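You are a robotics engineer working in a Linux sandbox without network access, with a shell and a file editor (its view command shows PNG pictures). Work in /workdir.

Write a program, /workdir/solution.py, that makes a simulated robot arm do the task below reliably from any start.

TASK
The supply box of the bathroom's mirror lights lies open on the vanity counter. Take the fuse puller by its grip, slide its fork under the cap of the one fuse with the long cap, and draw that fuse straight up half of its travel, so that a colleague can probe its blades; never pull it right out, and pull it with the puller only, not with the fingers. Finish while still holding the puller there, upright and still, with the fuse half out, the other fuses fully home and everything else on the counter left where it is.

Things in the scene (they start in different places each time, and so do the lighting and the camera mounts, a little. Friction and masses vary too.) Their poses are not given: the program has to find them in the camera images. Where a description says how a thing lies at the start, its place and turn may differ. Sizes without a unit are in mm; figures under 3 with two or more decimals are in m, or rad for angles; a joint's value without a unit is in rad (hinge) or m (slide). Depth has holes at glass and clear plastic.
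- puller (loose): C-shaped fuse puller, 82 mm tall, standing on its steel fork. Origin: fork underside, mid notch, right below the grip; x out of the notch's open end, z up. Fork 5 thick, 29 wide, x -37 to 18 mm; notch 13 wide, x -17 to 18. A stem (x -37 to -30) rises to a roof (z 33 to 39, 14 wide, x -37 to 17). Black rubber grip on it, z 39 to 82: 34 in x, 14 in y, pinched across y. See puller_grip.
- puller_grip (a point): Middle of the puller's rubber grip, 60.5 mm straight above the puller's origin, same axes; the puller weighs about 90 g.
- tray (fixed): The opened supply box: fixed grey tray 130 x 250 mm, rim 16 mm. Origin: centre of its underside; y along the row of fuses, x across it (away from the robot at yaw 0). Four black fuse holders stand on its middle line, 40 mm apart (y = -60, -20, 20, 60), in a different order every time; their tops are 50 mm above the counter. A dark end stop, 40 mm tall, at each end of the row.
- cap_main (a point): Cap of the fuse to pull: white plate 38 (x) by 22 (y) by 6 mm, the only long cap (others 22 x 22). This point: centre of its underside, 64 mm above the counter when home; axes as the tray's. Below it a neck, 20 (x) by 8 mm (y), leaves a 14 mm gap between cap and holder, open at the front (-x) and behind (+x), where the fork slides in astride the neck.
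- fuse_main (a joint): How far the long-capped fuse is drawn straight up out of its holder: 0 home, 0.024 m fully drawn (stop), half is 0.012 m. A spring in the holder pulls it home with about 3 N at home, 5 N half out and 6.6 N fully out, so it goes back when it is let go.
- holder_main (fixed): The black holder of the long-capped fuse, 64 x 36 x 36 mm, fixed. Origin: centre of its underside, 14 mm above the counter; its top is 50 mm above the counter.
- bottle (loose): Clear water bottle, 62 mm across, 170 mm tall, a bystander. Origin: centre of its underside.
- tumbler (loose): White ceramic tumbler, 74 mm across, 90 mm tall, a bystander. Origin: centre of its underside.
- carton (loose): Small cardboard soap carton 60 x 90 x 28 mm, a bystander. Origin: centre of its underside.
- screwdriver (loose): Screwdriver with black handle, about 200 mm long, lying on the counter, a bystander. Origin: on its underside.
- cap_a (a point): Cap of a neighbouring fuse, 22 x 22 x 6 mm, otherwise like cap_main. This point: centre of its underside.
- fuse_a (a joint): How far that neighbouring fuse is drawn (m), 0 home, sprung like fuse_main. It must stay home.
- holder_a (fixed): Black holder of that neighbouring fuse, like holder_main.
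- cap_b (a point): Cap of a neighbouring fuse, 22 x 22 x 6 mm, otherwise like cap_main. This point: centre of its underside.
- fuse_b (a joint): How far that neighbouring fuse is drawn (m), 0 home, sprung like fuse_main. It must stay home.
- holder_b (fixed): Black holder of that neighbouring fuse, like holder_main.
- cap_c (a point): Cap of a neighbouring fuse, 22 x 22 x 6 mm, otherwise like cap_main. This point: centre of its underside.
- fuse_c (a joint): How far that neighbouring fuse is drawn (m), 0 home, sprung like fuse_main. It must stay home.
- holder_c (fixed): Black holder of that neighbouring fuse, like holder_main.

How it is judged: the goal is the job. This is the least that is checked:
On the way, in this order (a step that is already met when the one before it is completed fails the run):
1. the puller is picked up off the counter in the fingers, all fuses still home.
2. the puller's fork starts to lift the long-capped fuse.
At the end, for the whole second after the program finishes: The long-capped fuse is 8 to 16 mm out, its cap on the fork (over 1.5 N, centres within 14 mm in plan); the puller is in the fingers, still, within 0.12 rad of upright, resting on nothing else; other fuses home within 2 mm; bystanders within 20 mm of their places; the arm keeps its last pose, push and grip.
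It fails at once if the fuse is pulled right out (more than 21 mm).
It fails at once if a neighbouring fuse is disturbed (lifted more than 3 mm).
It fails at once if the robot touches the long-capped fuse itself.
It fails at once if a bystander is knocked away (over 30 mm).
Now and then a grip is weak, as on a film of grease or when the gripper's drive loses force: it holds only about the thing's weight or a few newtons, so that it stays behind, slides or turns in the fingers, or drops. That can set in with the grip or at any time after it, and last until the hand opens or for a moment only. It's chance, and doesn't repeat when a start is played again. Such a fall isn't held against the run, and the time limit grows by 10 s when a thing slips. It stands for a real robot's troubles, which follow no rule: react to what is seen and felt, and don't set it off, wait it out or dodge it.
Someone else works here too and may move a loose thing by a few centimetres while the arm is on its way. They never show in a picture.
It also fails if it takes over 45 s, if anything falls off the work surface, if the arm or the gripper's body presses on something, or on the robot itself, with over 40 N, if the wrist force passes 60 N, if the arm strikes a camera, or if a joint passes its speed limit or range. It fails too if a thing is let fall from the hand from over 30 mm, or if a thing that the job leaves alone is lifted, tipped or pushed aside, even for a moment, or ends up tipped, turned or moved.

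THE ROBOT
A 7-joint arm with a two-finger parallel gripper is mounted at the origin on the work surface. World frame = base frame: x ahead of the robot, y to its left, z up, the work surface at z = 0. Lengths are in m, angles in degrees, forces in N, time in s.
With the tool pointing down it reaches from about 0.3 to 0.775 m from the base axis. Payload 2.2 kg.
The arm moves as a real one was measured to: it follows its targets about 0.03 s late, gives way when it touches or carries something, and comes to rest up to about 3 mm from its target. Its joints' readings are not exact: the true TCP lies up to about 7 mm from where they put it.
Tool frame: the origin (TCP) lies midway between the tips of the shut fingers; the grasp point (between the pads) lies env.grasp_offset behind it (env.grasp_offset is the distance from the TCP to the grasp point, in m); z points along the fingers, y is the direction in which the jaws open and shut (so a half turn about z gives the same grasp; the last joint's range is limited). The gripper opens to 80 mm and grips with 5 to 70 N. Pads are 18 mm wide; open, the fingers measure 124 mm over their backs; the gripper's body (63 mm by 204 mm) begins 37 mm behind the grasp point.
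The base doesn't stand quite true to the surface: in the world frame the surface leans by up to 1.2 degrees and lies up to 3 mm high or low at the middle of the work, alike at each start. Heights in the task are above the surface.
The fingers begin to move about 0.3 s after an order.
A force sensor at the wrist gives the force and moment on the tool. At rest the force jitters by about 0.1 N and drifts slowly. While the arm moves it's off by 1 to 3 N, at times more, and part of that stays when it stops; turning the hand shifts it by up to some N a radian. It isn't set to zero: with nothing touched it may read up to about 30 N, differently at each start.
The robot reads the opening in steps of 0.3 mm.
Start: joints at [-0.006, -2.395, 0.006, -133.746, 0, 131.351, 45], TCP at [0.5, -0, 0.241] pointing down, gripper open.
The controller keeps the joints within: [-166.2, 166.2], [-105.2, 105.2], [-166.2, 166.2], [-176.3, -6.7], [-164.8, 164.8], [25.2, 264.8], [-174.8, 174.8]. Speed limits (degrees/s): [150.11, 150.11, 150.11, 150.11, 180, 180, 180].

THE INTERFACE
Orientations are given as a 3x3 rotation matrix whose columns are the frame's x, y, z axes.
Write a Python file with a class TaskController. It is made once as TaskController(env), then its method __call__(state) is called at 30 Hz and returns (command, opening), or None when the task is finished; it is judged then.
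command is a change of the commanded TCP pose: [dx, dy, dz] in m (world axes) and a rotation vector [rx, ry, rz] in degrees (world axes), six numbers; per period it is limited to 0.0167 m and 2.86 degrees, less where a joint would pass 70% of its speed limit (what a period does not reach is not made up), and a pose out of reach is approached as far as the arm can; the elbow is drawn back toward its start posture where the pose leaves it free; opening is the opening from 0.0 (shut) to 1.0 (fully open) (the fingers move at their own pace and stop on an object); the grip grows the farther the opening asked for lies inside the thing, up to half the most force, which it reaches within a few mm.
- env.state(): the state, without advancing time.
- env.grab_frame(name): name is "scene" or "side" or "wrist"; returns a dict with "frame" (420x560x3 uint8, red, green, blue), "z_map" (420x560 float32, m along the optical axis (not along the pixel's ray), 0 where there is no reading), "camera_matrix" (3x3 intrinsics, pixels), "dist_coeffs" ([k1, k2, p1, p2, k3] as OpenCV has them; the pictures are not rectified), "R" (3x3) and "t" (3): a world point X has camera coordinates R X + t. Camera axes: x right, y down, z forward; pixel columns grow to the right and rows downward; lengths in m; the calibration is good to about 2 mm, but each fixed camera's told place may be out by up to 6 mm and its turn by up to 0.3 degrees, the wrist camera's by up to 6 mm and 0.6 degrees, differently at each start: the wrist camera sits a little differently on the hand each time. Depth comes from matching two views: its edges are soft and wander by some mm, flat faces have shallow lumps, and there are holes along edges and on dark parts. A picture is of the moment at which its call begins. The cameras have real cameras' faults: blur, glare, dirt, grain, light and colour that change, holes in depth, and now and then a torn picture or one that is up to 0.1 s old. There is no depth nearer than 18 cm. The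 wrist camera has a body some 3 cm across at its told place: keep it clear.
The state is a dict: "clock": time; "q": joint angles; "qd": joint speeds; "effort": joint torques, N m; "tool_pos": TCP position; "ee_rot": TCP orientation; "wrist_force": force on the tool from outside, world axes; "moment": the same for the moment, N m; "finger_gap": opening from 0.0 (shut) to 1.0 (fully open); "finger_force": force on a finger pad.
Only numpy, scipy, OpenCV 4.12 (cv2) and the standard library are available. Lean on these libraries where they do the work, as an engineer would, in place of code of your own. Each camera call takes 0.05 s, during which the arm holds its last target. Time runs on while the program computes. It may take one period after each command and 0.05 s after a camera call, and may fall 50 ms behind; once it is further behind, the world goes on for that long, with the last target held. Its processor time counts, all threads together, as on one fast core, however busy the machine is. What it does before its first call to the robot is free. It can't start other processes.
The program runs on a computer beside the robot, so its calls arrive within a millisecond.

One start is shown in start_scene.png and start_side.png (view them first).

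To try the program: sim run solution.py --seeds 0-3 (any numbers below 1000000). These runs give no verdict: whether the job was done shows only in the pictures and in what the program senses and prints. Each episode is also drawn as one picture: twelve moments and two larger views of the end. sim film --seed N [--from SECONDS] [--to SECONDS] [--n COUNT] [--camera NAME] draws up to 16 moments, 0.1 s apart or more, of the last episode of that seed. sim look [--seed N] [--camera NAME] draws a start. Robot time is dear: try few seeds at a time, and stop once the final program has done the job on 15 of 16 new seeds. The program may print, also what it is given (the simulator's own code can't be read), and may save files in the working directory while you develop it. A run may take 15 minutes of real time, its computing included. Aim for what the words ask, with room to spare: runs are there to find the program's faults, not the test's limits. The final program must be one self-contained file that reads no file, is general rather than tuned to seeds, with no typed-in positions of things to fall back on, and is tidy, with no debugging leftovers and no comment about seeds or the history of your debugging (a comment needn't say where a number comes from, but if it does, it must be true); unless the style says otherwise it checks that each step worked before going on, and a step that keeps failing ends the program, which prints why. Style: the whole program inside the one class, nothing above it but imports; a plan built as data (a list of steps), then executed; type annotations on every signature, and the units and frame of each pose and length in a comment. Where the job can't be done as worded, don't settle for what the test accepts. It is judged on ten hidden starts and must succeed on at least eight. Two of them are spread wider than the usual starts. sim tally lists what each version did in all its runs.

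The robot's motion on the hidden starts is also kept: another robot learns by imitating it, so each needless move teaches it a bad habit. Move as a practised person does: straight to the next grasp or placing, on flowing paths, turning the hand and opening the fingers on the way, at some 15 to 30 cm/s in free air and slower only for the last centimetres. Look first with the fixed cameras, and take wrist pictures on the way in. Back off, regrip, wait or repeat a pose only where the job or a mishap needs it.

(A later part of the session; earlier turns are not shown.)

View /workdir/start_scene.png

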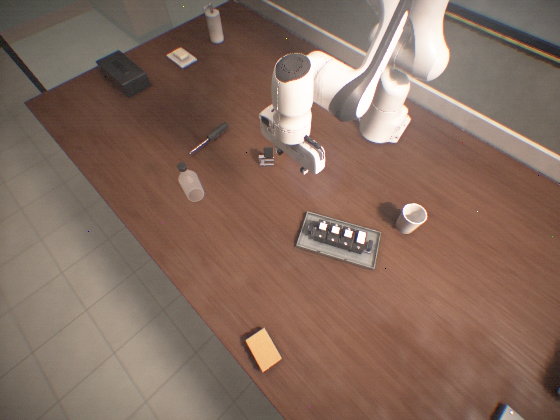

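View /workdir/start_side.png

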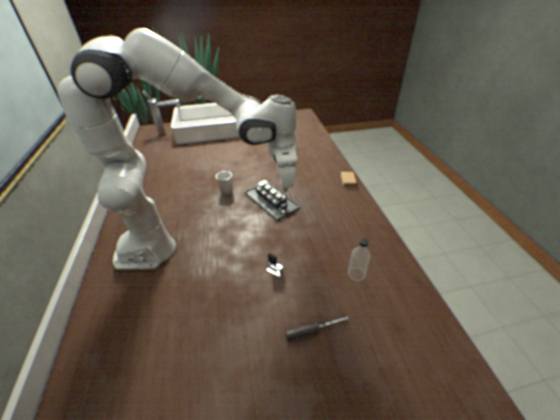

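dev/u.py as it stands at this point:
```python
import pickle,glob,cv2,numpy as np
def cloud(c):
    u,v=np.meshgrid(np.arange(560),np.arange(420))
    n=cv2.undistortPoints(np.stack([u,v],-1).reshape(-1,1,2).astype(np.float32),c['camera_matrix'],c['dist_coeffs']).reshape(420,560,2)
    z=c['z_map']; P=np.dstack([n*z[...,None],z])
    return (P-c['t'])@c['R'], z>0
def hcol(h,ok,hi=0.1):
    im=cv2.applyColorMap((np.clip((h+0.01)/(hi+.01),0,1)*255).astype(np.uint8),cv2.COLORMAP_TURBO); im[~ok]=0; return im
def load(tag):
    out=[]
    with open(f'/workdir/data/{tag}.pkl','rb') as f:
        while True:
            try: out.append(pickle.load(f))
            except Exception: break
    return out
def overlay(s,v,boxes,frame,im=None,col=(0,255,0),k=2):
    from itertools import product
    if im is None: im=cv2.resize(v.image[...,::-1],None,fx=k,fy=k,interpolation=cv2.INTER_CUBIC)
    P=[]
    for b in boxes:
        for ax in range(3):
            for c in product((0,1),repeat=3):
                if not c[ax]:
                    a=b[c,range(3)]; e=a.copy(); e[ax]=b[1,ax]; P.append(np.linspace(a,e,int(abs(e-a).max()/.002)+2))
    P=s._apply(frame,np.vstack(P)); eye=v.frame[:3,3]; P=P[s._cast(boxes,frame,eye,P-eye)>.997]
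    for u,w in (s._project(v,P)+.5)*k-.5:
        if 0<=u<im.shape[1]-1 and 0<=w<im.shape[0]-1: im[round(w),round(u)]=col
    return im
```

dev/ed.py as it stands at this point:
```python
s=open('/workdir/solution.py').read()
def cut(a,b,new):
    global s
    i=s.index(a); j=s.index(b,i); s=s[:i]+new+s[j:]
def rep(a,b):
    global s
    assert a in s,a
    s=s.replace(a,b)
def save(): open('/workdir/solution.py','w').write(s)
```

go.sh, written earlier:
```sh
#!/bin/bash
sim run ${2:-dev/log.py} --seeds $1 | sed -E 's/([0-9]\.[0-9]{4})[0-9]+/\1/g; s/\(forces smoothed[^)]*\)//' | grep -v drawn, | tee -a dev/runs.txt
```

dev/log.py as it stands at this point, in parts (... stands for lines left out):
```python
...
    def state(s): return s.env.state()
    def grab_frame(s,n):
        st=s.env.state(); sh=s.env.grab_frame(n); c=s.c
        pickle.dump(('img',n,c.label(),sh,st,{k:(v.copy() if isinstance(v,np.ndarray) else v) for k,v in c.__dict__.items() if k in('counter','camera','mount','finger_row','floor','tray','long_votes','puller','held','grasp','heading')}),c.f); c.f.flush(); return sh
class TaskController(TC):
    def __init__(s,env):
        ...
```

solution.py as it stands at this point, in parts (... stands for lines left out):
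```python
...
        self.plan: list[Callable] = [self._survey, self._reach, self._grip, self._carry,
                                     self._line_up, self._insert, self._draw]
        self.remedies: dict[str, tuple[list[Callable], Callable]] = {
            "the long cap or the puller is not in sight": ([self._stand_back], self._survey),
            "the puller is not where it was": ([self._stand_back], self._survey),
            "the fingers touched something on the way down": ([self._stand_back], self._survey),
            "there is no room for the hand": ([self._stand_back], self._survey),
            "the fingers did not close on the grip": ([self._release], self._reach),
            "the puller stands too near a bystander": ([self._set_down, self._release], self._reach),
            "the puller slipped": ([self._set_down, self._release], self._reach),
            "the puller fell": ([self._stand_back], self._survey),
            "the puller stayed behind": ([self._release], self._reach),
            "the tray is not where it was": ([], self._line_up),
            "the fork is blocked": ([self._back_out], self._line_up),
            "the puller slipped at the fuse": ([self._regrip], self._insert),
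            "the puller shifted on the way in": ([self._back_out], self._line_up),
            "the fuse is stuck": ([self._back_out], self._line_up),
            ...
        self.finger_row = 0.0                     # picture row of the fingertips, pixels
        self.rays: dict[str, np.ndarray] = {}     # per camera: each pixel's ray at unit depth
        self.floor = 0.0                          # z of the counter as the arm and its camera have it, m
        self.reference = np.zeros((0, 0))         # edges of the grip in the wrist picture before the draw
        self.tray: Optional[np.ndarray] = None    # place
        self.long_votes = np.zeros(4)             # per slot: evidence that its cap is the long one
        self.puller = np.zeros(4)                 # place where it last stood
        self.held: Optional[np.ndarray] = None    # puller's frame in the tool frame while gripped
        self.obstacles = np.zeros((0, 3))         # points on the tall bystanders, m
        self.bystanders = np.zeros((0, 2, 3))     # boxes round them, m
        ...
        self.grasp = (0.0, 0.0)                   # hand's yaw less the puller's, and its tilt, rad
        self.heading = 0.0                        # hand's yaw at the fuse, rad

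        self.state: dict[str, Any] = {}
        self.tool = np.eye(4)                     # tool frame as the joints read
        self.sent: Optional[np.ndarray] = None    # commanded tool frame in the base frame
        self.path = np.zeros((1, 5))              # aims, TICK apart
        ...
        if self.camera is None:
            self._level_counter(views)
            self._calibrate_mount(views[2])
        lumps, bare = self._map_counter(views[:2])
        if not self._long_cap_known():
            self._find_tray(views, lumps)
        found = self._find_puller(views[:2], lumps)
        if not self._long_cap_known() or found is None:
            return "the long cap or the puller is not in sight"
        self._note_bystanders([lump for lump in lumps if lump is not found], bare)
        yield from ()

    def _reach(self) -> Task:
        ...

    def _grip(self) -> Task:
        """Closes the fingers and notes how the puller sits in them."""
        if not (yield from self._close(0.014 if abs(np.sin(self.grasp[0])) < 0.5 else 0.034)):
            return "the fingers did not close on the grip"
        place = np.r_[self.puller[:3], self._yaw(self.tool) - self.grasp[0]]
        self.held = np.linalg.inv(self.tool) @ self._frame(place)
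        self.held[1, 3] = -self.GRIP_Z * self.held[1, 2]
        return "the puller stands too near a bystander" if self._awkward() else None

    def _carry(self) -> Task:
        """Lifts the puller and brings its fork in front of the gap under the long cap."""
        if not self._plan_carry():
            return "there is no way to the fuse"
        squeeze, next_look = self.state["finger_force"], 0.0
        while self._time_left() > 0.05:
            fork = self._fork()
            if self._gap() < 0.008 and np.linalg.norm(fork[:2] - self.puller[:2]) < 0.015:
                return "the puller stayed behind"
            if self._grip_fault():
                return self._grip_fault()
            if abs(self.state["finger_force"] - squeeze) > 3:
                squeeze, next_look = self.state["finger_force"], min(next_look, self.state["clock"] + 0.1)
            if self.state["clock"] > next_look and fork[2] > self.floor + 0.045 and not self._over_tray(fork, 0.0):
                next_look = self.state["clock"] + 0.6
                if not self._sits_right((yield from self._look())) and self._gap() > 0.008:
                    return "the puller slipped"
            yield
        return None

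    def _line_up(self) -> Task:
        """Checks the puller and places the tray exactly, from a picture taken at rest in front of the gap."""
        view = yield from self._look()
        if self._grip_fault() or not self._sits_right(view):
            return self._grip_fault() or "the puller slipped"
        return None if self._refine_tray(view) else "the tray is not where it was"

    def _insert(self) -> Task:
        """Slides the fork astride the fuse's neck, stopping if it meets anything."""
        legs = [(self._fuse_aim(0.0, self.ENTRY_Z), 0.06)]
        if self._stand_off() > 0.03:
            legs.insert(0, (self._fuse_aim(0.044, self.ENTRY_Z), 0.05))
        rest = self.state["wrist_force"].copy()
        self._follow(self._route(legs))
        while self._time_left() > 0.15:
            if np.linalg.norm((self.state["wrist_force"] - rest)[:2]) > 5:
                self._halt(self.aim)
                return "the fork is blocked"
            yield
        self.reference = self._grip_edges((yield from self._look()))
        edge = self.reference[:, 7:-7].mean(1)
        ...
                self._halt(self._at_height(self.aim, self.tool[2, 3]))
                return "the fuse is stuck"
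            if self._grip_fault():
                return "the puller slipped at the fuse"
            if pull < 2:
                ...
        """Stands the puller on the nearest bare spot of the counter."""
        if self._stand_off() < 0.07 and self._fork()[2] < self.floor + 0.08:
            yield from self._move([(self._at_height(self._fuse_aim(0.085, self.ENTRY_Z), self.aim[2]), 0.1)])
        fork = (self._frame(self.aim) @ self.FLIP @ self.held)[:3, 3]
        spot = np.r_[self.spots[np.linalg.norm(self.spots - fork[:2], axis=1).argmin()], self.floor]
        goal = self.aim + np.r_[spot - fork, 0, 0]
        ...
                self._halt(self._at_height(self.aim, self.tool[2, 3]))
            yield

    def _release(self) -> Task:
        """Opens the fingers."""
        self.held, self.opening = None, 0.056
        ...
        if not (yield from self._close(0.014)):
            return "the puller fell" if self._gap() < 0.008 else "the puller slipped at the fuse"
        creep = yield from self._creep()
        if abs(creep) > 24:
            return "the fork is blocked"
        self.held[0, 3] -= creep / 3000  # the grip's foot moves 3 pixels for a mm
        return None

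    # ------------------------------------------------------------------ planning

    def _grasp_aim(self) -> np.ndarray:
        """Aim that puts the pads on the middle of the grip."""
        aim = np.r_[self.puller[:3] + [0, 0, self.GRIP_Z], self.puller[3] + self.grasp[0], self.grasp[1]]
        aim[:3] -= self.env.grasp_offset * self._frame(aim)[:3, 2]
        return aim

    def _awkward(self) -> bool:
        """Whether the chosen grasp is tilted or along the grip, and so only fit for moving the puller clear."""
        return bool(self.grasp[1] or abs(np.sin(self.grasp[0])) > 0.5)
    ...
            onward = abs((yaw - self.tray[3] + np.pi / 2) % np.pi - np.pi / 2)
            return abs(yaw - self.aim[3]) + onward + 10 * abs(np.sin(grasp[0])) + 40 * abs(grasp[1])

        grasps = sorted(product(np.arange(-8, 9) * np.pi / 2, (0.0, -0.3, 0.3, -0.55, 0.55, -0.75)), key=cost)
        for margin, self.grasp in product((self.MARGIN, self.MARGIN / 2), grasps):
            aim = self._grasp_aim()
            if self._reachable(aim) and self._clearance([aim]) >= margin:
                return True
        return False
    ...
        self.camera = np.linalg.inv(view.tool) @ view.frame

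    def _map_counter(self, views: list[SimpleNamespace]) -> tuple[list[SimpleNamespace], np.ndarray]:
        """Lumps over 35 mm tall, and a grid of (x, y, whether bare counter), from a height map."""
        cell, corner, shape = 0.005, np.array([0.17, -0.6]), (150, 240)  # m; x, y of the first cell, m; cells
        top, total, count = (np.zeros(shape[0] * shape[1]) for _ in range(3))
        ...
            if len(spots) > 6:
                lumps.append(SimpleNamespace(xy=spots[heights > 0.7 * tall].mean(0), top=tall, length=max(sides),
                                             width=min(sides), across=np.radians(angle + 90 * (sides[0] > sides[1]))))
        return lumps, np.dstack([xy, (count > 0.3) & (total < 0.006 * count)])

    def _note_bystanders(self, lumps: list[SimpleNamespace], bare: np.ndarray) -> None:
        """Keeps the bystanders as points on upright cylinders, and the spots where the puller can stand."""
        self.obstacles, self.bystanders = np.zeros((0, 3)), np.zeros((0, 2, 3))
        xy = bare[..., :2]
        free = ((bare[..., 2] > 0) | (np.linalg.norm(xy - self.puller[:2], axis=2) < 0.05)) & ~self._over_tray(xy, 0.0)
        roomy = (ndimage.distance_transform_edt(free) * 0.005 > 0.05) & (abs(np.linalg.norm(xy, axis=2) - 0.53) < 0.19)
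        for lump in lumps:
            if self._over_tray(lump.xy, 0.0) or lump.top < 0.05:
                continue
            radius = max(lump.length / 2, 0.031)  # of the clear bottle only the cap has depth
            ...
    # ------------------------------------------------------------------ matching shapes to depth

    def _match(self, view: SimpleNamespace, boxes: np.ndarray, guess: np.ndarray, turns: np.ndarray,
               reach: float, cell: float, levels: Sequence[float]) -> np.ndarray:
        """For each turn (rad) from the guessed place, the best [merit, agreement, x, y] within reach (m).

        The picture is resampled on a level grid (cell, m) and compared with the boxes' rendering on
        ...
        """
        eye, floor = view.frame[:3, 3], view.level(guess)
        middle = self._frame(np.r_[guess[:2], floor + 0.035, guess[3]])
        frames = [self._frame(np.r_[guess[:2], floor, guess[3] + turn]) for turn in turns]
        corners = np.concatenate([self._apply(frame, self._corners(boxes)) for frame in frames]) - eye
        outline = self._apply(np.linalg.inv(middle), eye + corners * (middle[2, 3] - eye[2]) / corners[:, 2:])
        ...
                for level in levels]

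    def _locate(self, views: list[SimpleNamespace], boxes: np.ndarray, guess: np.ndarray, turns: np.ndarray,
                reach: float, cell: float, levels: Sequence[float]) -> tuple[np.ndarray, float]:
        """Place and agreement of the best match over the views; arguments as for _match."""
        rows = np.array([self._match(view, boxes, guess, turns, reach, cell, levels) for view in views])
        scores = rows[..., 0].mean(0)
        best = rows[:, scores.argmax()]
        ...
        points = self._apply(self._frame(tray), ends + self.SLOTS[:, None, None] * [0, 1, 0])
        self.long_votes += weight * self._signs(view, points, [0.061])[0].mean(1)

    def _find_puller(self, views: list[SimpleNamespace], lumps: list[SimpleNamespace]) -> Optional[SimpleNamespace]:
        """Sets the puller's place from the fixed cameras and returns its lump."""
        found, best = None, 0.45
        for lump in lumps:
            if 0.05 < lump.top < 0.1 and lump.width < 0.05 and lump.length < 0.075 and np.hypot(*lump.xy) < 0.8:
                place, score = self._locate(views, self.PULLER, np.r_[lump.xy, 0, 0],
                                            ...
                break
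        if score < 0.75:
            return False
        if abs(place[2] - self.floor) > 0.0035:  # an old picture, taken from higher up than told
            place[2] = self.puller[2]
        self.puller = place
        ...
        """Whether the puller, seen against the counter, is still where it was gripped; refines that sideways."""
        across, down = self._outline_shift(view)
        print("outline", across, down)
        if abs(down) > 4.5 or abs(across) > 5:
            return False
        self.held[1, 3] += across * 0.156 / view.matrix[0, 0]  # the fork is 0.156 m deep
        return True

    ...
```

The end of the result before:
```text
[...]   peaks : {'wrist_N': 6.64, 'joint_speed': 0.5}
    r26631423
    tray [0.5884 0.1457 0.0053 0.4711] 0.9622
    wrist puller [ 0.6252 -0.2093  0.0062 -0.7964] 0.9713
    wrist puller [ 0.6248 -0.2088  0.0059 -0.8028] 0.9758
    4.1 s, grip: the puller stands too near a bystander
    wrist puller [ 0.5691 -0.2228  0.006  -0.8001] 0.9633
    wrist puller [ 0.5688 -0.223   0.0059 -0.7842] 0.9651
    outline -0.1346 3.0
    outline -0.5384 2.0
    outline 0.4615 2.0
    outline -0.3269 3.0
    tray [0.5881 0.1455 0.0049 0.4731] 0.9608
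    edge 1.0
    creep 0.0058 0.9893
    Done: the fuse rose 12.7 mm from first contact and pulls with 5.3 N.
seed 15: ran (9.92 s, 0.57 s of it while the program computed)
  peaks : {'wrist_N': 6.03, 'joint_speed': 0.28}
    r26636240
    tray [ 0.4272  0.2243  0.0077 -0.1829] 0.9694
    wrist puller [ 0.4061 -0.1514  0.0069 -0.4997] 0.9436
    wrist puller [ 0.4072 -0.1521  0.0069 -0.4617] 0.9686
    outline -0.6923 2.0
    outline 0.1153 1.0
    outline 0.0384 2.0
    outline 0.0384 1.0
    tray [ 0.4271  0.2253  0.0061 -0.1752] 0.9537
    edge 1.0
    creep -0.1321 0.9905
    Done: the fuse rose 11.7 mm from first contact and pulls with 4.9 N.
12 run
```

```bash
cd /workdir; cat > dev/drop.py <<'E'
import sys; sys.path.insert(0,'/workdir/dev')
import numpy as np, json
from log import TaskController as TC
CFG=json.load(open('/workdir/dev/fault.json'))
class TaskController(TC):
    t0=None
    def __call__(s,st):
        r=super().__call__(st)
        if r is None: return r
        if s.t0 is None and s.label()==CFG['step']: s.t0=st['clock']+CFG['after']
        if s.t0 is not None and s.t0<=st['clock']<s.t0+CFG['for'] and s.opening==0: return r[0],CFG['gap']/80
        return r
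E
echo '{"step":"_carry","after":0.6,"for":0.2,"gap":18}' > dev/fault.json; dev/go.sh 4-7 dev/drop.py | grep -v "printed"; ls -t pics | head -4
```

```text
seed 4: ran (13.97 s, 0.4 s of it while the program computed)
  peaks : {'wrist_N': 4.61, 'joint_speed': 0.61}
    r26692086
    tray [0.488  0.2306 0.0039 0.2497] 0.9503
    puller [ 0.4469 -0.2586  0.0012 -1.6345] 0.9498
    wrist puller [ 0.4519 -0.2551  0.0039 -1.5949] 0.9560
    wrist puller [ 0.4522 -0.2553  0.004  -1.5908] 0.9726
    outline -0.0192 0.0
       ff 4.53 0 gap 14.6
    4.5 s, carry: the puller slipped
    wrist puller [ 0.4614 -0.153   0.0035 -1.2504] 0.1264
    wrist puller [ 0.4852 -0.1385  0.0035 -0.5504] 0.3107
    7.5 s, reach: the puller is not where it was
    8.4 s, survey: the long cap or the puller is not in sight
    9.5 s, survey: the long cap or the puller is not in sight
    10.5 s, survey: the long cap or the puller is not in sight
    11.5 s, survey: the long cap or the puller is not in sight
    12.5 s, survey: the long cap or the puller is not in sight
    Giving up: survey keeps failing because the long cap or the puller is not in sight.
seed 5: ran (14.14 s, 0.41 s of it while the program computed)
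  peaks : {'wrist_N': 4.68, 'joint_speed': 0.6}
    r26692106
    tray [ 0.5515  0.1589  0.0011 -0.3589] 0.9514
    puller [ 0.447  -0.2972  0.0012  1.4419] 0.9854
    wrist puller [ 0.4489 -0.2935  0.0012  1.4799] 0.9655
    wrist puller [ 0.4491 -0.2933  0.0012  1.487 ] 0.9715
    outline -0.4807 2.0
       ff 4.50 0 gap 14.6
    4.5 s, carry: the puller slipped
    wrist puller [ 0.5132 -0.2173  0.0012  1.8216] 0.0
    wrist puller [ 0.4442 -0.2778  0.0012  1.6897] 0.0
    7.5 s, reach: the puller is not where it was
    8.5 s, survey: the long cap or the puller is not in sight
    9.5 s, survey: the long cap or the puller is not in sight
    10.6 s, survey: the long cap or the puller is not in sight
    11.6 s, survey: the long cap or the puller is not in sight
    12.7 s, survey: the long cap or the puller is not in sight
    Giving up: survey keeps failing because the long cap or the puller is not in sight.
seed 6: ran (14.84 s, 0.41 s of it while the program computed)
  peaks : {'wrist_N': 4.62, 'joint_speed': 0.56}
    r26692086
    tray [ 0.4279  0.0348 -0.0002  0.0397] 0.9620
    puller [ 0.6103 -0.1342 -0.0013  2.2458] 0.9884
    wrist puller [ 0.611  -0.1336  0.0007  2.1973] 0.9475
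    wrist puller [ 0.611  -0.1329  0.0007  2.1965] 0.9466
    outline -0.5961 3.0
       ff 5.11 0 gap 14.6
    5.1 s, carry: the puller slipped
    wrist puller [ 0.6001 -0.0615  0.0003  2.7421] 0.0
    wrist puller [ 0.5867 -0.1496  0.001   2.3182] 0.0
    8.1 s, reach: the puller is not where it was
    9.1 s, survey: the long cap or the puller is not in sight
    10.1 s, survey: the long cap or the puller is not in sight
    11.2 s, survey: the long cap or the puller is not in sight
    12.3 s, survey: the long cap or the puller is not in sight
    13.4 s, survey: the long cap or the puller is not in sight
    Giving up: survey keeps failing because the long cap or the puller is not in sight.
seed 7: ran (13.56 s, 0.42 s of it while the program computed)
  peaks : {'wrist_N': 4.98, 'joint_speed': 0.41}
    r26692091
    tray [0.5461 0.1717 0.0039 0.1148] 0.9581
    puller [ 0.5232 -0.1123 -0.0021 -2.7804] 0.9444
    wrist puller [ 0.5299 -0.109   0.0043 -2.8398] 0.9582
    wrist puller [ 0.5298 -0.1089  0.0043 -2.8419] 0.9804
    outline -0.9615 -1.0
       ff 3.83 0 gap 14.6
    3.8 s, carry: the puller slipped
    wrist puller [ 0.5471 -0.0384  0.0045 -2.7213] 0.2869
    wrist puller [ 0.5458 -0.039   0.0045 -2.578 ] 0.2985
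    6.8 s, reach: the puller is not where it was
    7.8 s, survey: the long cap or the puller is not in sight
    8.9 s, survey: the long cap or the puller is not in sight
    9.9 s, survey: the long cap or the puller is not in sight
    11.0 s, survey: the long cap or the puller is not in sight
    12.1 s, survey: the long cap or the puller is not in sight
    Giving up: survey keeps failing because the long cap or the puller is not in sight.
4 run
film_65_7.png
film_65_6.png
film_65_5.png
film_65_4.png
```

```bash
cd /workdir; python3 - <<'E'
import sys; sys.path.insert(0,'dev')
from u import *
rows=[]
for tag in ['r26692106','r26692091']:
    I=[r for r in load(tag) if r[0]=='img' and r[4]['clock']>6]
    rows.append(np.hstack([r[3]['frame'][...,::-1] for r in I[:4]]))
cv2.imwrite('pics/h.png',np.vstack(rows))
cv2.imwrite('pics/f.png',np.vstack([np.hstack([cv2.imread(f'pics/film_65_{k}.png')[675:,:] for k in p]) for p in((4,5),(6,7))]))
E
sim film --seed 5 --from 4.3 --to 5.4 --n 12 --camera side
```

View /workdir/pics/h.png

View /workdir/pics/f.png

```text
picture: /workdir/pics/part_0_5.png
```

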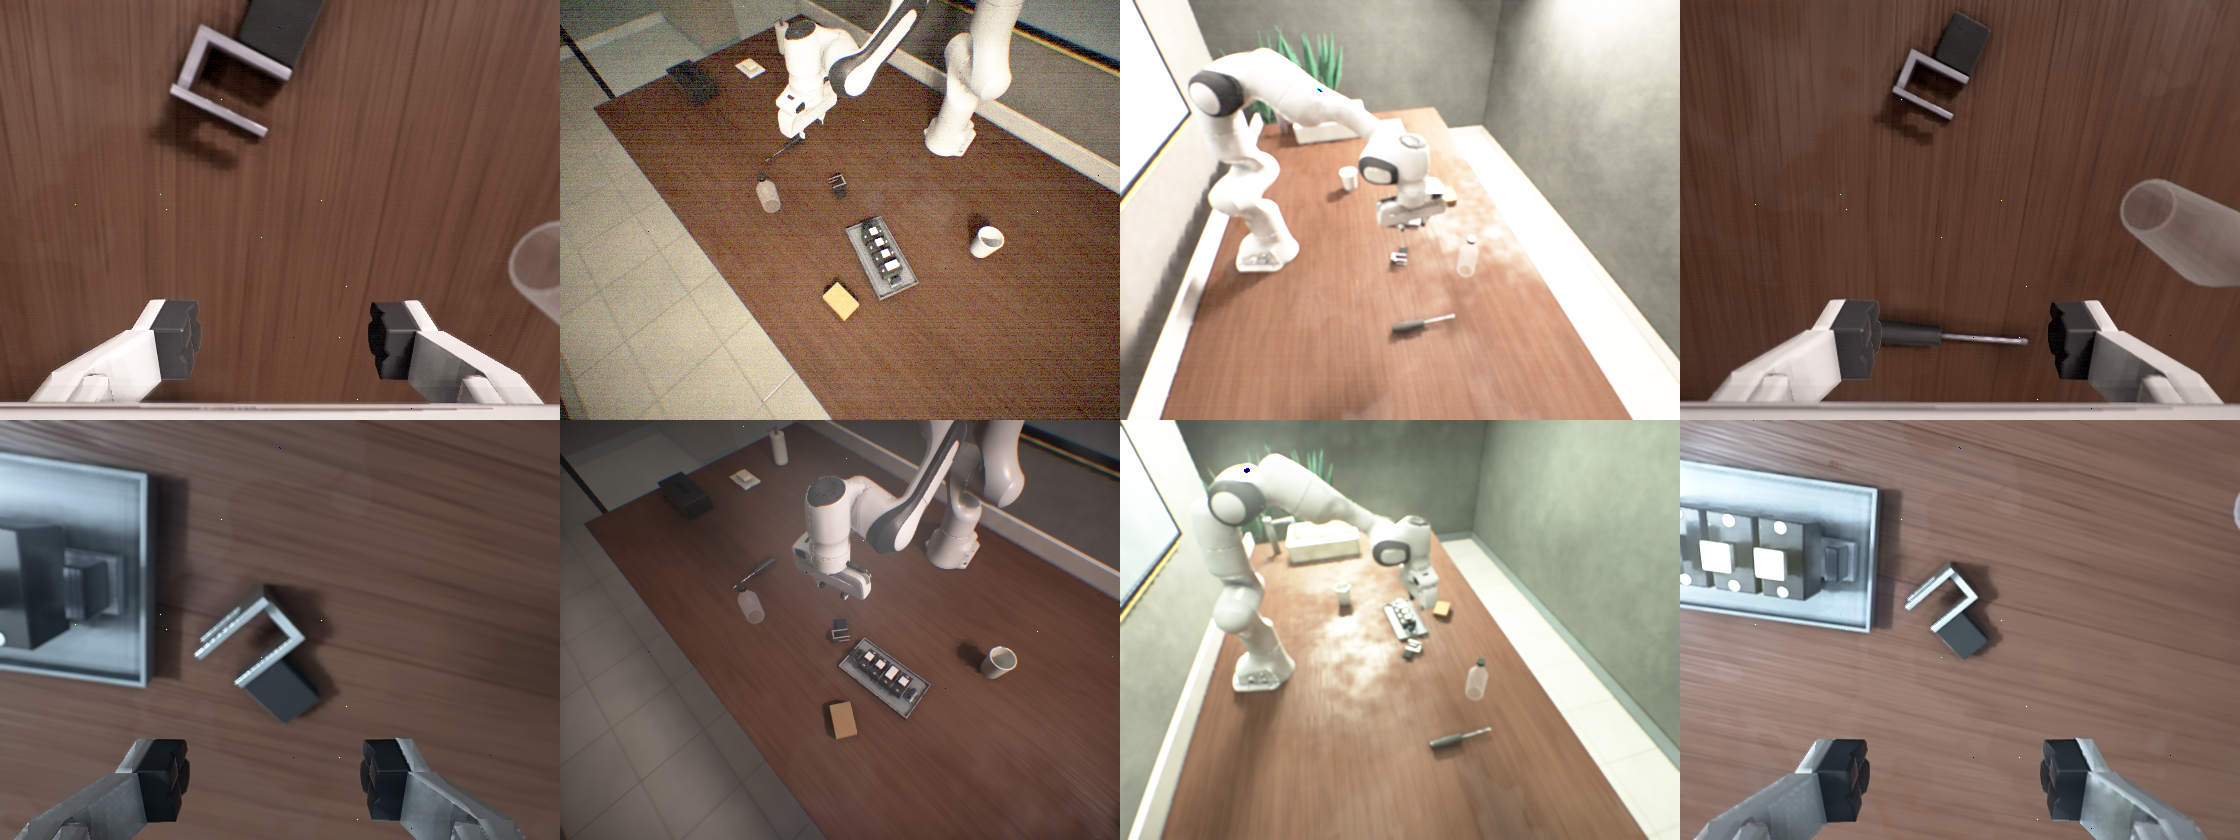

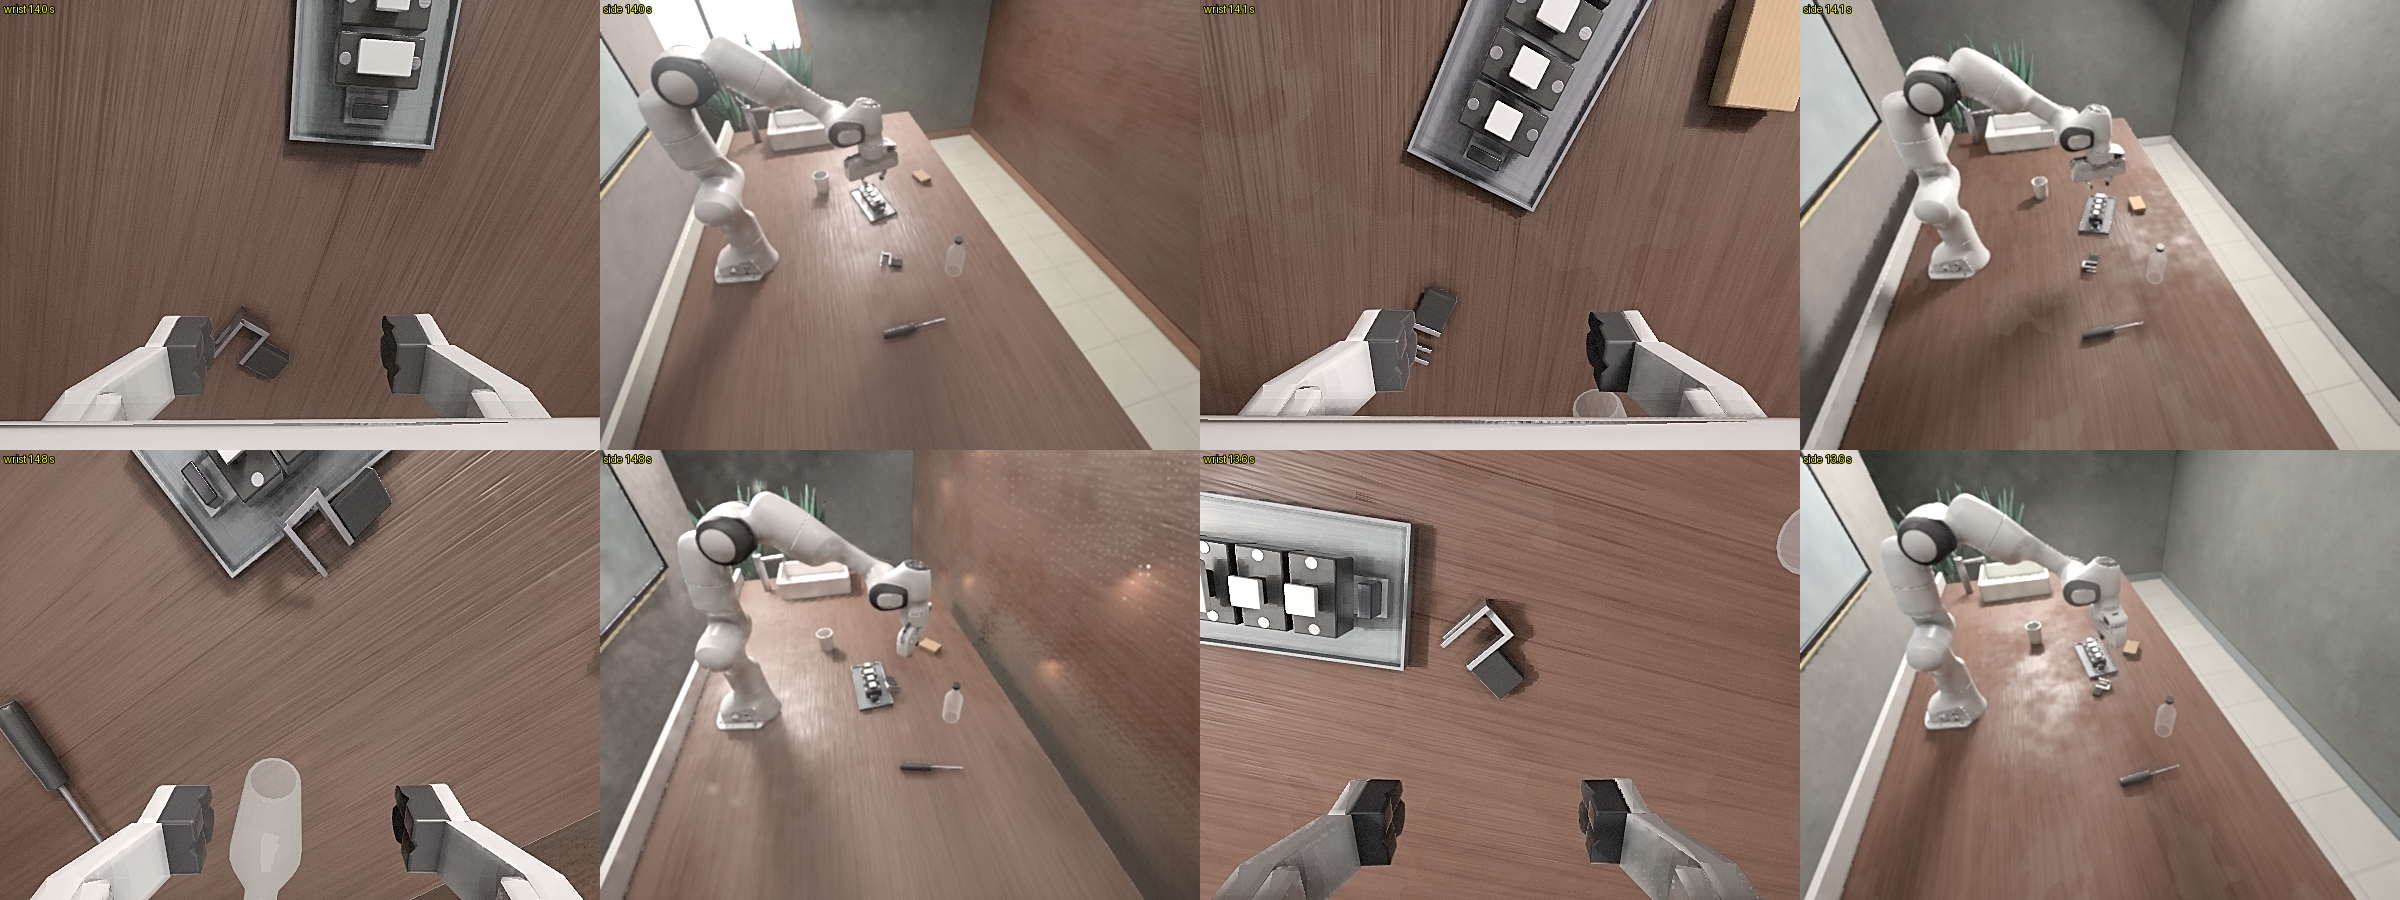

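```bash
cd /workdir; python3 - <<'E'
import sys; sys.path.insert(0,'dev')
from ed import *
rep('''        found = self._find_puller(views[:2], lumps)
        if not self._long_cap_known() or found is None:
            return "the long cap or the puller is not in sight"
        self._note_bystanders([lump for lump in lumps if lump is not found], bare)
''','''        if not self._long_cap_known():
            return "the long cap is not in sight"
        if not (self._find_standing_puller(views[:2], lumps) or self._find_fallen_puller(views[2])):
            return "the puller is not in sight"
        self._note_bystanders(lumps, relief)
''')
rep("lumps, bare = self._map_counter","lumps, relief = self._map_counter")
rep('''            "the long cap or the puller is not in sight": ([self._stand_back], self._survey),
''','''            "the long cap is not in sight": ([self._stand_back], self._survey),
            "the puller is not in sight": ([self._stand_back], self._survey),
''')
rep("and a grid of (x, y, whether bare counter), from a height map","and a grid of x, y and mean height (m; nan where unseen)")
rep("np.dstack([xy, (count > 0.3) & (total < 0.006 * count)])","np.dstack([xy, total / np.where(count > 0.3, count, np.nan)])")
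cut("    def _note_bystanders","        for lump in lumps:\n            if self._over",'''    def _note_bystanders(self, lumps: list[SimpleNamespace], relief: np.ndarray) -> None:
        """Keeps points on whatever the hand must not touch, and the spots where the puller can stand."""
        xy, heights = relief[..., :2], relief[..., 2]
        puller = self._apply(self._puller_frame(), np.array([-0.01, 0, 0.035]))[:2]
        own = np.linalg.norm(xy - puller, axis=2) < (0.06 if self._fallen() else 0.045)
        free = ((heights < 0.006) | own) & ~self._over_tray(xy, 0.0)
        roomy = (ndimage.distance_transform_edt(free) * 0.005 > 0.05) & (abs(np.linalg.norm(xy, axis=2) - 0.53) < 0.19)
        self.obstacles = relief[(heights > 0.012) & ~own & self._fallen()]  # low things matter only to a low hand
        self.bystanders = np.zeros((0, 2, 3))
''')
rep("if self._over_tray(lump.xy, 0.0) or lump.top < 0.05:","if self._over_tray(lump.xy, 0.0) or lump.top < 0.05 or np.linalg.norm(lump.xy - puller) < 0.03:")
cut("    def _find_puller","        if abs(place[2] - self.floor)",'''    def _find_standing_puller(self, views: list[SimpleNamespace], lumps: list[SimpleNamespace]) -> bool:
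        """Sets the puller's place from the fixed cameras."""
        turns = np.radians(np.arange(-180, 180, 15))
        fits = [self._locate(views, self.PULLER, np.r_[lump.xy, 0, 0], turns, 0.012, 0.003, (0.008, 0.025, 0.055))
                for lump in lumps if 0.055 < lump.top < 0.1 and lump.width < 0.05 and lump.length < 0.075
                and np.hypot(*lump.xy) < 0.8 and not self._over_tray(lump.xy, 0.0)]
        place, score = max(fits, key=lambda fit: fit[1], default=(None, 0.0))
        print("puller", place, score)
        if score < 0.6:
            return False
        self.puller, self.posture = self._at_height(place, self.floor), np.eye(4)
        return True

    def _find_fallen_puller(self, view: SimpleNamespace) -> bool:
        """Looks below the hand for the puller lying on either side, its back or its front."""
        centre, turns, fits = np.r_[view.tool[:2, 3], 0, 0], np.radians(np.arange(-180, 180, 15)), []
        for quarter in range(4):
            lean = 1.663 if quarter % 2 else np.pi / 2  # on a side, the wide fork props that end up, rad
            posture = self._frame(np.array([0, 0, 0, 0, -lean])) @ self._frame(np.array([0, 0, 0, quarter * np.pi / 2]))
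            posture[:3, 3] = -self.GRIP_Z * posture[0, 2], 0, -self._apply(posture, self._corners(self.PULLER))[:, 2].min()
            place, _ = self._locate([view], self.PULLER, centre, turns, 0.15, 0.003, self.LYING_LEVELS, posture)
            fits.append((*self._polish(view, place, posture), posture))
            print("fallen", quarter, fits[-1][:2])
        place, score, posture = max(fits, key=lambda fit: fit[1])
        if score < 0.75:
            return False
        self.puller, self.posture = place, posture
        return True

    def _polish(self, view: SimpleNamespace, place: np.ndarray, posture: np.ndarray) -> tuple[np.ndarray, float]:
        """Exact place and agreement of the puller in a wrist picture, from a rough place."""
        levels = self.STANDING_LEVELS if posture[2, 2] > 0.5 else self.LYING_LEVELS
        for turn in (0.15, 0.05):
            place, score = self._locate([view], self.PULLER, place, turn * np.arange(-1, 2), 0.004, 0.001, levels, posture)
        return place, score

    def _refine_puller(self, view: SimpleNamespace) -> bool:
        """Updates the puller's place from a wrist picture; false if it is not there."""
        levels = self.LYING_LEVELS if self._fallen() else self.STANDING_LEVELS
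        for spread, reach in ((0.2, 0.012), (0.5, 0.05)):  # rad, m: nearby first, then as far as it may have been moved
            turns = np.linspace(-spread, spread, 5)
            place, _ = self._locate([view], self.PULLER, self.puller, turns, reach, 0.003, levels, self.posture)
            place, score = self._polish(view, place, self.posture)
            print("wrist puller", place, score)
            if score > 0.9:
                break
        if score < 0.75:
            return False
''')
rep("levels: Sequence[float]) -> np.ndarray:\n        \"\"\"For each turn","levels: Sequence[float], posture: np.ndarray) -> np.ndarray:\n        \"\"\"For each turn")
rep("guess[3] + turn]) for turn in turns]","guess[3] + turn]) @ posture for turn in turns]")
rep("levels: Sequence[float]) -> tuple[np.ndarray, float]:","levels: Sequence[float],\n                posture: np.ndarray = np.eye(4)) -> tuple[np.ndarray, float]:")
rep("reach, cell, levels) for view in views])","reach, cell, levels, posture) for view in views])")
rep("    FLIP =","""    STANDING_LEVELS = (0.0027, 0.02, 0.055)       # heights at which the puller's shape is compared, m
    LYING_LEVELS = (0.0027, 0.011, 0.02)
    FLIP =""")
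rep("""        self.held: Optional""","""        self.posture = np.eye(4)                  # puller's frame in that place's frame; identity when it stands
        self.held: Optional""")
rep("""        self.reference = np.zeros""","""        self.outline: Optional[float] = None      # row offset of the puller's outline when first seen in this grip
        self.reference = np.zeros""")
cut("    def _grasp_aim","    def _awkward",'''    def _puller_frame(self) -> np.ndarray:
        return self._frame(self.puller) @ self.posture

    def _fallen(self) -> bool:
        return bool(self.posture[2, 2] < 0.5)

    def _grasp_aim(self) -> np.ndarray:
        """Aim that puts the pads on the middle of the grip, or as near it as the counter lets them."""
        middle = self._apply(self._puller_frame(), np.array([0, 0, self.GRIP_Z]))
        aim = np.r_[middle[:2], max(middle[2], self.puller[2] + 0.015), self.puller[3] + self.grasp[0], self.grasp[1]]
        aim[:3] -= self.env.grasp_offset * self._frame(aim)[:3, 2]
        return aim

''')
rep('''-0.75)), key=cost)
''','''-0.75)), key=cost)
        if self._fallen():  # leaning over the grip's end, from where the hand can tilt on until the puller stands
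            grasps = [(turn, -0.8) for turn in (0.0, 2 * np.pi, -2 * np.pi)]
''')
cut("        if not (yield from self._close(0.014 if","    def _carry",'''        across = abs(self.tool[:3, 1] @ self._puller_frame()[:3, 1]) > 0.5
        if not (yield from self._close(0.014 if across else 0.034)):
            return "the fingers did not close on the grip"
        self.puller[3] = self._yaw(self.tool) - self.grasp[0]
        self.held, self.outline = np.linalg.inv(self.tool) @ self._puller_frame(), None
        self.held[1, 3] = -self.GRIP_Z * self.held[1, 2]
        return "this grasp only serves to stand the puller clear" if self._awkward() else None

''')
rep('"the puller stands too near a bystander"','"this grasp only serves to stand the puller clear"')
cut("        fork = (self._frame(self.aim) @ self.FLIP @ self.held)[:3, 3]","    def _release",'''        fork = self._fork()
        spot = np.r_[self.spots[np.linalg.norm(self.spots - fork[:2], axis=1).argmin()], self.floor]
        goal = np.r_[0.0, 0.0, 0.0, self.aim[3], np.arctan2(-self.held[0, 2], -self.held[2, 2])]
        standing = self._frame(goal) @ self.FLIP @ self.held
        goal[:3] = spot - standing[:3, 3]
        legs = [(goal + [0, 0, min(0.04, fork[2] - self.floor), 0, 0], 0.2)]
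        if np.linalg.norm((spot - fork)[:2]) > 0.02 or self._fallen():
            height = self.CARRY_Z if self._over_tray(np.linspace(fork, spot), 0.02).any() else 0.055
            ways = [way + [(goal + [0, 0, 0.04, 0, 0], 0.2)] for way in self._crossings(goal + [0, 0, height, 0, 0])]
            best = self._first_clear(ways)
            if best is None:
                return "there is no way to a bare spot"
            legs = ways[best]
        yield from self._lower(legs, goal)
        self.puller, self.posture = np.r_[spot, self._yaw(standing)], np.eye(4)
        return "the puller fell" if self._gap() < 0.008 else None

    def _lower(self, legs: list[Leg], goal: np.ndarray) -> Task:
        """Follows the legs, then sinks to the goal aim, unless the puller is felt to stand or is lost before."""
        self._follow(self._route(legs + [(goal, 0.05)]))
        rest = self.state["wrist_force"][2]
        while self._time_left() > 0 and self._gap() > 0.008:
            if self._time_left() > 1.0 or self.aim[2] > goal[2] + 0.035:
                rest += 0.2 * (self.state["wrist_force"][2] - rest)
            elif self.state["wrist_force"][2] - rest > 5:
                self._halt(self._at_height(self.aim, self.tool[2, 3]))
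            yield

''')
rep('''        if abs(down) > 4.5 or abs(across) > 5:
            return False
''','''        self.outline = down if self.outline is None else self.outline
        if not -3.5 < down < 5.5 or abs(down - self.outline) > 3 or abs(across) > 5:
            return False
''')
rep('''                return "the fork is blocked"
            yield''','''                self.blocks += 1
                return "the fork is blocked" if self.blocks % 2 else "the fork is still blocked"
            yield''')
rep('''            "the puller slipped at''','''            "the fork is still blocked": ([self._back_out, self._set_down, self._release], self._reach),
            "the puller slipped at''')
rep('''        if abs(creep) > 24:
            return "the fork is blocked"''','''        if abs(creep) > 24:
            return "the puller shifted on the way in"''')
rep("""
        self.state: dict""","""        self.blocks = 0                           # times the fork has met something on its way in

        self.state: dict""")
save()
E
sed -i "s/'grasp','heading'/'grasp','heading','posture','bystanders'/" dev/log.py
dev/go.sh 4-7 dev/drop.py | grep -v "printed"
```

```text
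seed 4: ran (18.09 s, 0.74 s of it while the program computed)
  peaks : {'wrist_N': 4.7, 'joint_speed': 0.71}
    r26823032
    tray [0.488  0.2306 0.0039 0.2497] 0.9503
    puller [ 0.4469 -0.2586  0.0012 -1.6345] 0.9498
    wrist puller [ 0.4521 -0.2551  0.0039 -1.5976] 0.9624
    wrist puller [ 0.4523 -0.2553  0.004  -1.599 ] 0.9574
    outline -0.5576 1.0
       ff 4.56 0 gap 14.6
    4.6 s, carry: the puller slipped
    4.9 s, set_down: the puller fell
    puller None 0.0
    fallen 0 (array([ 0.4228, -0.1747,  0.0035,  1.556 ]), 0.4922)
    fallen 1 (array([ 0.4231, -0.1807,  0.0035,  0.9712]), 0.7023)
    fallen 2 (array([ 0.5844, -0.3135,  0.0052,  0.9247]), 0.0)
    fallen 3 (array([ 0.4237, -0.1809,  0.0036,  0.9418]), 0.9271)
    wrist puller [ 0.4224 -0.1814  0.0025  0.9348] 0.9410
    wrist puller [ 0.4223 -0.1806  0.0023  0.9354] 0.9482
    9.2 s, grip: this grasp only serves to stand the puller clear
       ff 9.22 35 gap 33.2
    wrist puller [ 0.4576 -0.1343  0.0035 -0.619 ] 0.9636
    wrist puller [ 0.4579 -0.1338  0.0035 -0.6217] 0.9678
    16.8 s, carry: there is no way to the fuse
    Giving up: carry keeps failing because there is no way to the fuse.
seed 5: ran (30.01 s, 1.16 s of it while the program computed)
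  peaks : {'wrist_N': 5.4, 'joint_speed': 0.75}
    r26822997
    tray [ 0.5515  0.1589  0.0011 -0.3589] 0.9514
    puller [ 0.447  -0.2972  0.0012  1.4419] 0.9854
    wrist puller [ 0.4489 -0.2934  0.0012  1.4853] 0.9758
    wrist puller [ 0.4491 -0.2933  0.0012  1.4868] 0.9675
    outline -0.9230 2.0
       ff 4.48 0 gap 14.6
    4.5 s, carry: the puller slipped
    4.8 s, set_down: the puller fell
    puller None 0.0
    fallen 0 (array([ 0.4743, -0.1089,  0.0009,  1.0941]), 0.5754)
    fallen 1 (array([ 0.4818, -0.104 ,  0.0009, -2.0038]), 0.9463)
    fallen 2 (array([ 0.4932, -0.0737,  0.0009, -2.0607]), 0.5681)
    fallen 3 (array([ 0.4792, -0.11  ,  0.001 ,  1.1126]), 0.9546)
    5.7 s, reach: there is no room for the hand
    puller None 0.0
    fallen 0 (array([ 0.4864, -0.0942,  0.0011, -2.4182]), 0.4703)
    fallen 1 (array([ 0.4816, -0.1037,  0.0011, -2.0023]), 0.9374)
    fallen 2 (array([ 0.4443, -0.1267,  0.001 ,  0.6942]), 0.4941)
    fallen 3 (array([ 0.4807, -0.1027,  0.0011, -2.1024]), 0.7224)
    wrist puller [ 0.4826 -0.1021  0.0001 -2.0204] 0.9245
    wrist puller [ 0.4827 -0.101  -0.     -2.0146] 0.9280
    12.9 s, grip: the fingers did not close on the grip
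    wrist puller [ 0.4676 -0.0938 -0.0016 -2.1146] 0.9654
    wrist puller [ 0.4676 -0.0945 -0.0016 -2.1326] 0.9605
    16.3 s, grip: this grasp only serves to stand the puller clear
       ff 16.31 28 gap 30.8
       ff 16.34 6 gap 27.4
       ff 16.41 3 gap 20.7
       ff 16.48 0 gap 13.9
    16.5 s, set_down: the puller fell
    puller None 0.0
    fallen 0 (array([ 0.4686, -0.0933, -0.0003, -2.1232]), 0.5160)
    fallen 1 (array([ 0.4753, -0.0984, -0.0003, -2.1468]), 0.9297)
    fallen 2 (array([0.5385, 0.0376, 0.0001, 2.5403]), 0.4024)
    fallen 3 (array([ 0.4751, -0.0979, -0.0003, -2.1817]), 0.7108)
    wrist puller [ 0.4761 -0.0986 -0.0009 -2.1541] 0.9526
    wrist puller [ 0.4764 -0.098  -0.0012 -2.1548] 0.9214
    21.2 s, grip: this grasp only serves to stand the puller clear
       ff 21.24 31 gap 35.6
    wrist puller [ 0.4478 -0.1661  0.0009 -0.5539] 0.9679
    wrist puller [ 0.4478 -0.1661  0.0008 -0.5611] 0.9612
    28.7 s, carry: there is no way to the fuse
    Giving up: carry keeps failing because there is no way to the fuse.
seed 6: ran (18.44 s, 1.82 s of it while the program computed)
  peaks : {'wrist_N': 10.36, 'joint_speed': 0.7}
    r26822984
    tray [ 0.4279  0.0348 -0.0002  0.0397] 0.9620
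    puller [ 0.6103 -0.1342 -0.0013  2.2458] 0.9884
    wrist puller [ 0.6109 -0.1338  0.0007  2.1961] 0.9572
    wrist puller [ 0.6112 -0.1331  0.0007  2.1958] 0.9519
    outline -0.7307 3.0
       ff 4.94 0 gap 14.6
    4.9 s, carry: the puller slipped
    5.3 s, set_down: the puller fell
    puller None 0.0
    fallen 0 (array([ 0.452 , -0.0088, -0.0007, -1.8798]), 0.8461)
    fallen 1 (array([ 0.5103,  0.0299, -0.0008, -1.3811]), 0.9165)
    fallen 2 (array([ 0.4501, -0.0082, -0.0007, -1.8404]), 0.8450)
    fallen 3 (array([ 0.4366, -0.0418, -0.0004,  0.4577]), 0.7681)
    6.2 s, reach: there is no room for the hand
    puller None 0.0
    fallen 0 (array([ 0.4318,  0.0839, -0.0005, -1.3335]), 0.8406)
    fallen 1 (array([ 0.4254,  0.0035,  0.    , -1.2315]), 0.8357)
    fallen 2 (array([ 0.4315,  0.0144, -0.    , -1.2651]), 0.8585)
    fallen 3 (array([ 0.7196,  0.2244, -0.0004, -0.7501]), 0.8721)
    wrist puller [ 0.7234  0.2315 -0.0013 -0.8754] 0.8659
    wrist puller [ 0.7237  0.2319 -0.0013 -0.8895] 0.8659
    wrist puller [ 0.7234  0.2321 -0.0011 -0.8894] 0.8542
    wrist puller [ 0.7225  0.2313 -0.0011 -0.8829] 0.8442
    12.0 s, reach: the fingers touched something on the way down
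    puller None 0.0
    fallen 0 (array([0.7466, 0.1958, 0.0012, 1.7369]), 0.8323)
    fallen 1 (array([0.7425, 0.2036, 0.0012, 2.2029]), 0.8651)
    fallen 2 (array([0.7457, 0.1957, 0.0012, 1.7338]), 0.8611)
    fallen 3 (array([0.7625, 0.2199, 0.0014, 2.3038]), 0.8652)
    13.7 s, reach: there is no room for the hand
    puller None 0.0
    fallen 0 (array([0.7545, 0.1834, 0.0017, 1.3184]), 0.8254)
    fallen 1 (array([0.7464, 0.1956, 0.0017, 2.2587]), 0.9164)
    fallen 2 (array([0.7409, 0.1873, 0.0016, 2.1413]), 0.8016)
    fallen 3 (array([0.7537, 0.1956, 0.0017, 1.9612]), 0.8032)
    15.2 s, reach: there is no room for the hand
    puller None 0.0
    fallen 0 (array([0.7463, 0.1956, 0.0013, 1.7345]), 0.8328)
    fallen 1 (array([0.7423, 0.2032, 0.0013, 2.2042]), 0.8684)
    fallen 2 (array([0.7453, 0.1954, 0.0013, 1.7318]), 0.8614)
    fallen 3 (array([0.7627, 0.2196, 0.0015, 2.2858]), 0.8641)
    16.7 s, reach: there is no room for the hand
    Giving up: reach keeps failing because there is no room for the hand.
seed 7: ran (12.42 s, 1.93 s of it while the program computed)
  peaks : {'wrist_N': 5.05, 'joint_speed': 0.41}
    r26823098
    tray [0.5461 0.1717 0.0039 0.1148] 0.9581
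    puller [ 0.5232 -0.1123 -0.0021 -2.7804] 0.9444
    wrist puller [ 0.5298 -0.1092  0.0043 -2.8476] 0.9664
    wrist puller [ 0.5301 -0.109   0.0043 -2.8524] 0.9746
    outline -1.1923 -1.0
       ff 3.81 0 gap 14.6
    3.8 s, carry: the puller slipped
    4.1 s, set_down: the puller fell
    puller None 0.0
    fallen 0 (array([0.5677, 0.1154, 0.004 , 2.2531]), 0.8318)
    fallen 1 (array([0.5602, 0.114 , 0.004 , 2.253 ]), 0.8408)
    fallen 2 (array([0.5677, 0.1172, 0.004 , 2.3055]), 0.8562)
    fallen 3 (array([ 0.557 ,  0.0956,  0.0041, -2.5115]), 0.7994)
    5.0 s, reach: there is no room for the hand
    puller None 0.0
    fallen 0 (array([0.5567, 0.2016, 0.0044, 1.8542]), 0.8182)
    fallen 1 (array([0.5498, 0.2103, 0.0043, 2.2027]), 0.8424)
    fallen 2 (array([ 0.5582,  0.2066,  0.0044, -2.0818]), 0.8434)
    fallen 3 (array([ 0.5504,  0.2197,  0.0043, -2.0865]), 0.8133)
    6.4 s, reach: there is no room for the hand
    puller None 0.0
    fallen 0 (array([0.5678, 0.1142, 0.0041, 2.2774]), 0.8333)
    fallen 1 (array([0.5603, 0.1131, 0.004 , 2.2576]), 0.8406)
    fallen 2 (array([0.5677, 0.1168, 0.0041, 2.3178]), 0.8548)
    fallen 3 (array([ 0.557 ,  0.0958,  0.0041, -2.5099]), 0.8014)
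    7.9 s, reach: there is no room for the hand
    puller None 0.0
    fallen 0 (array([0.5567, 0.2012, 0.0044, 1.8526]), 0.8179)
    fallen 1 (array([0.5629, 0.1111, 0.0046, 2.1762]), 0.8110)
    fallen 2 (array([ 0.5632,  0.1662,  0.0045, -2.1092]), 0.8353)
    fallen 3 (array([ 0.5493,  0.2215,  0.0043, -2.0499]), 0.8152)
    9.3 s, reach: there is no room for the hand
    puller None 0.0
    fallen 0 (array([0.5672, 0.1149, 0.004 , 2.27  ]), 0.8322)
    fallen 1 (array([0.5571, 0.1118, 0.004 , 2.1725]), 0.8374)
    fallen 2 (array([0.5672, 0.1211, 0.004 , 2.3185]), 0.8537)
    fallen 3 (array([ 0.5577,  0.0957,  0.0041, -2.5154]), 0.7956)
    10.7 s, reach: there is no room for the hand
    Giving up: reach keeps failing because there is no room for the hand.
4 run
```

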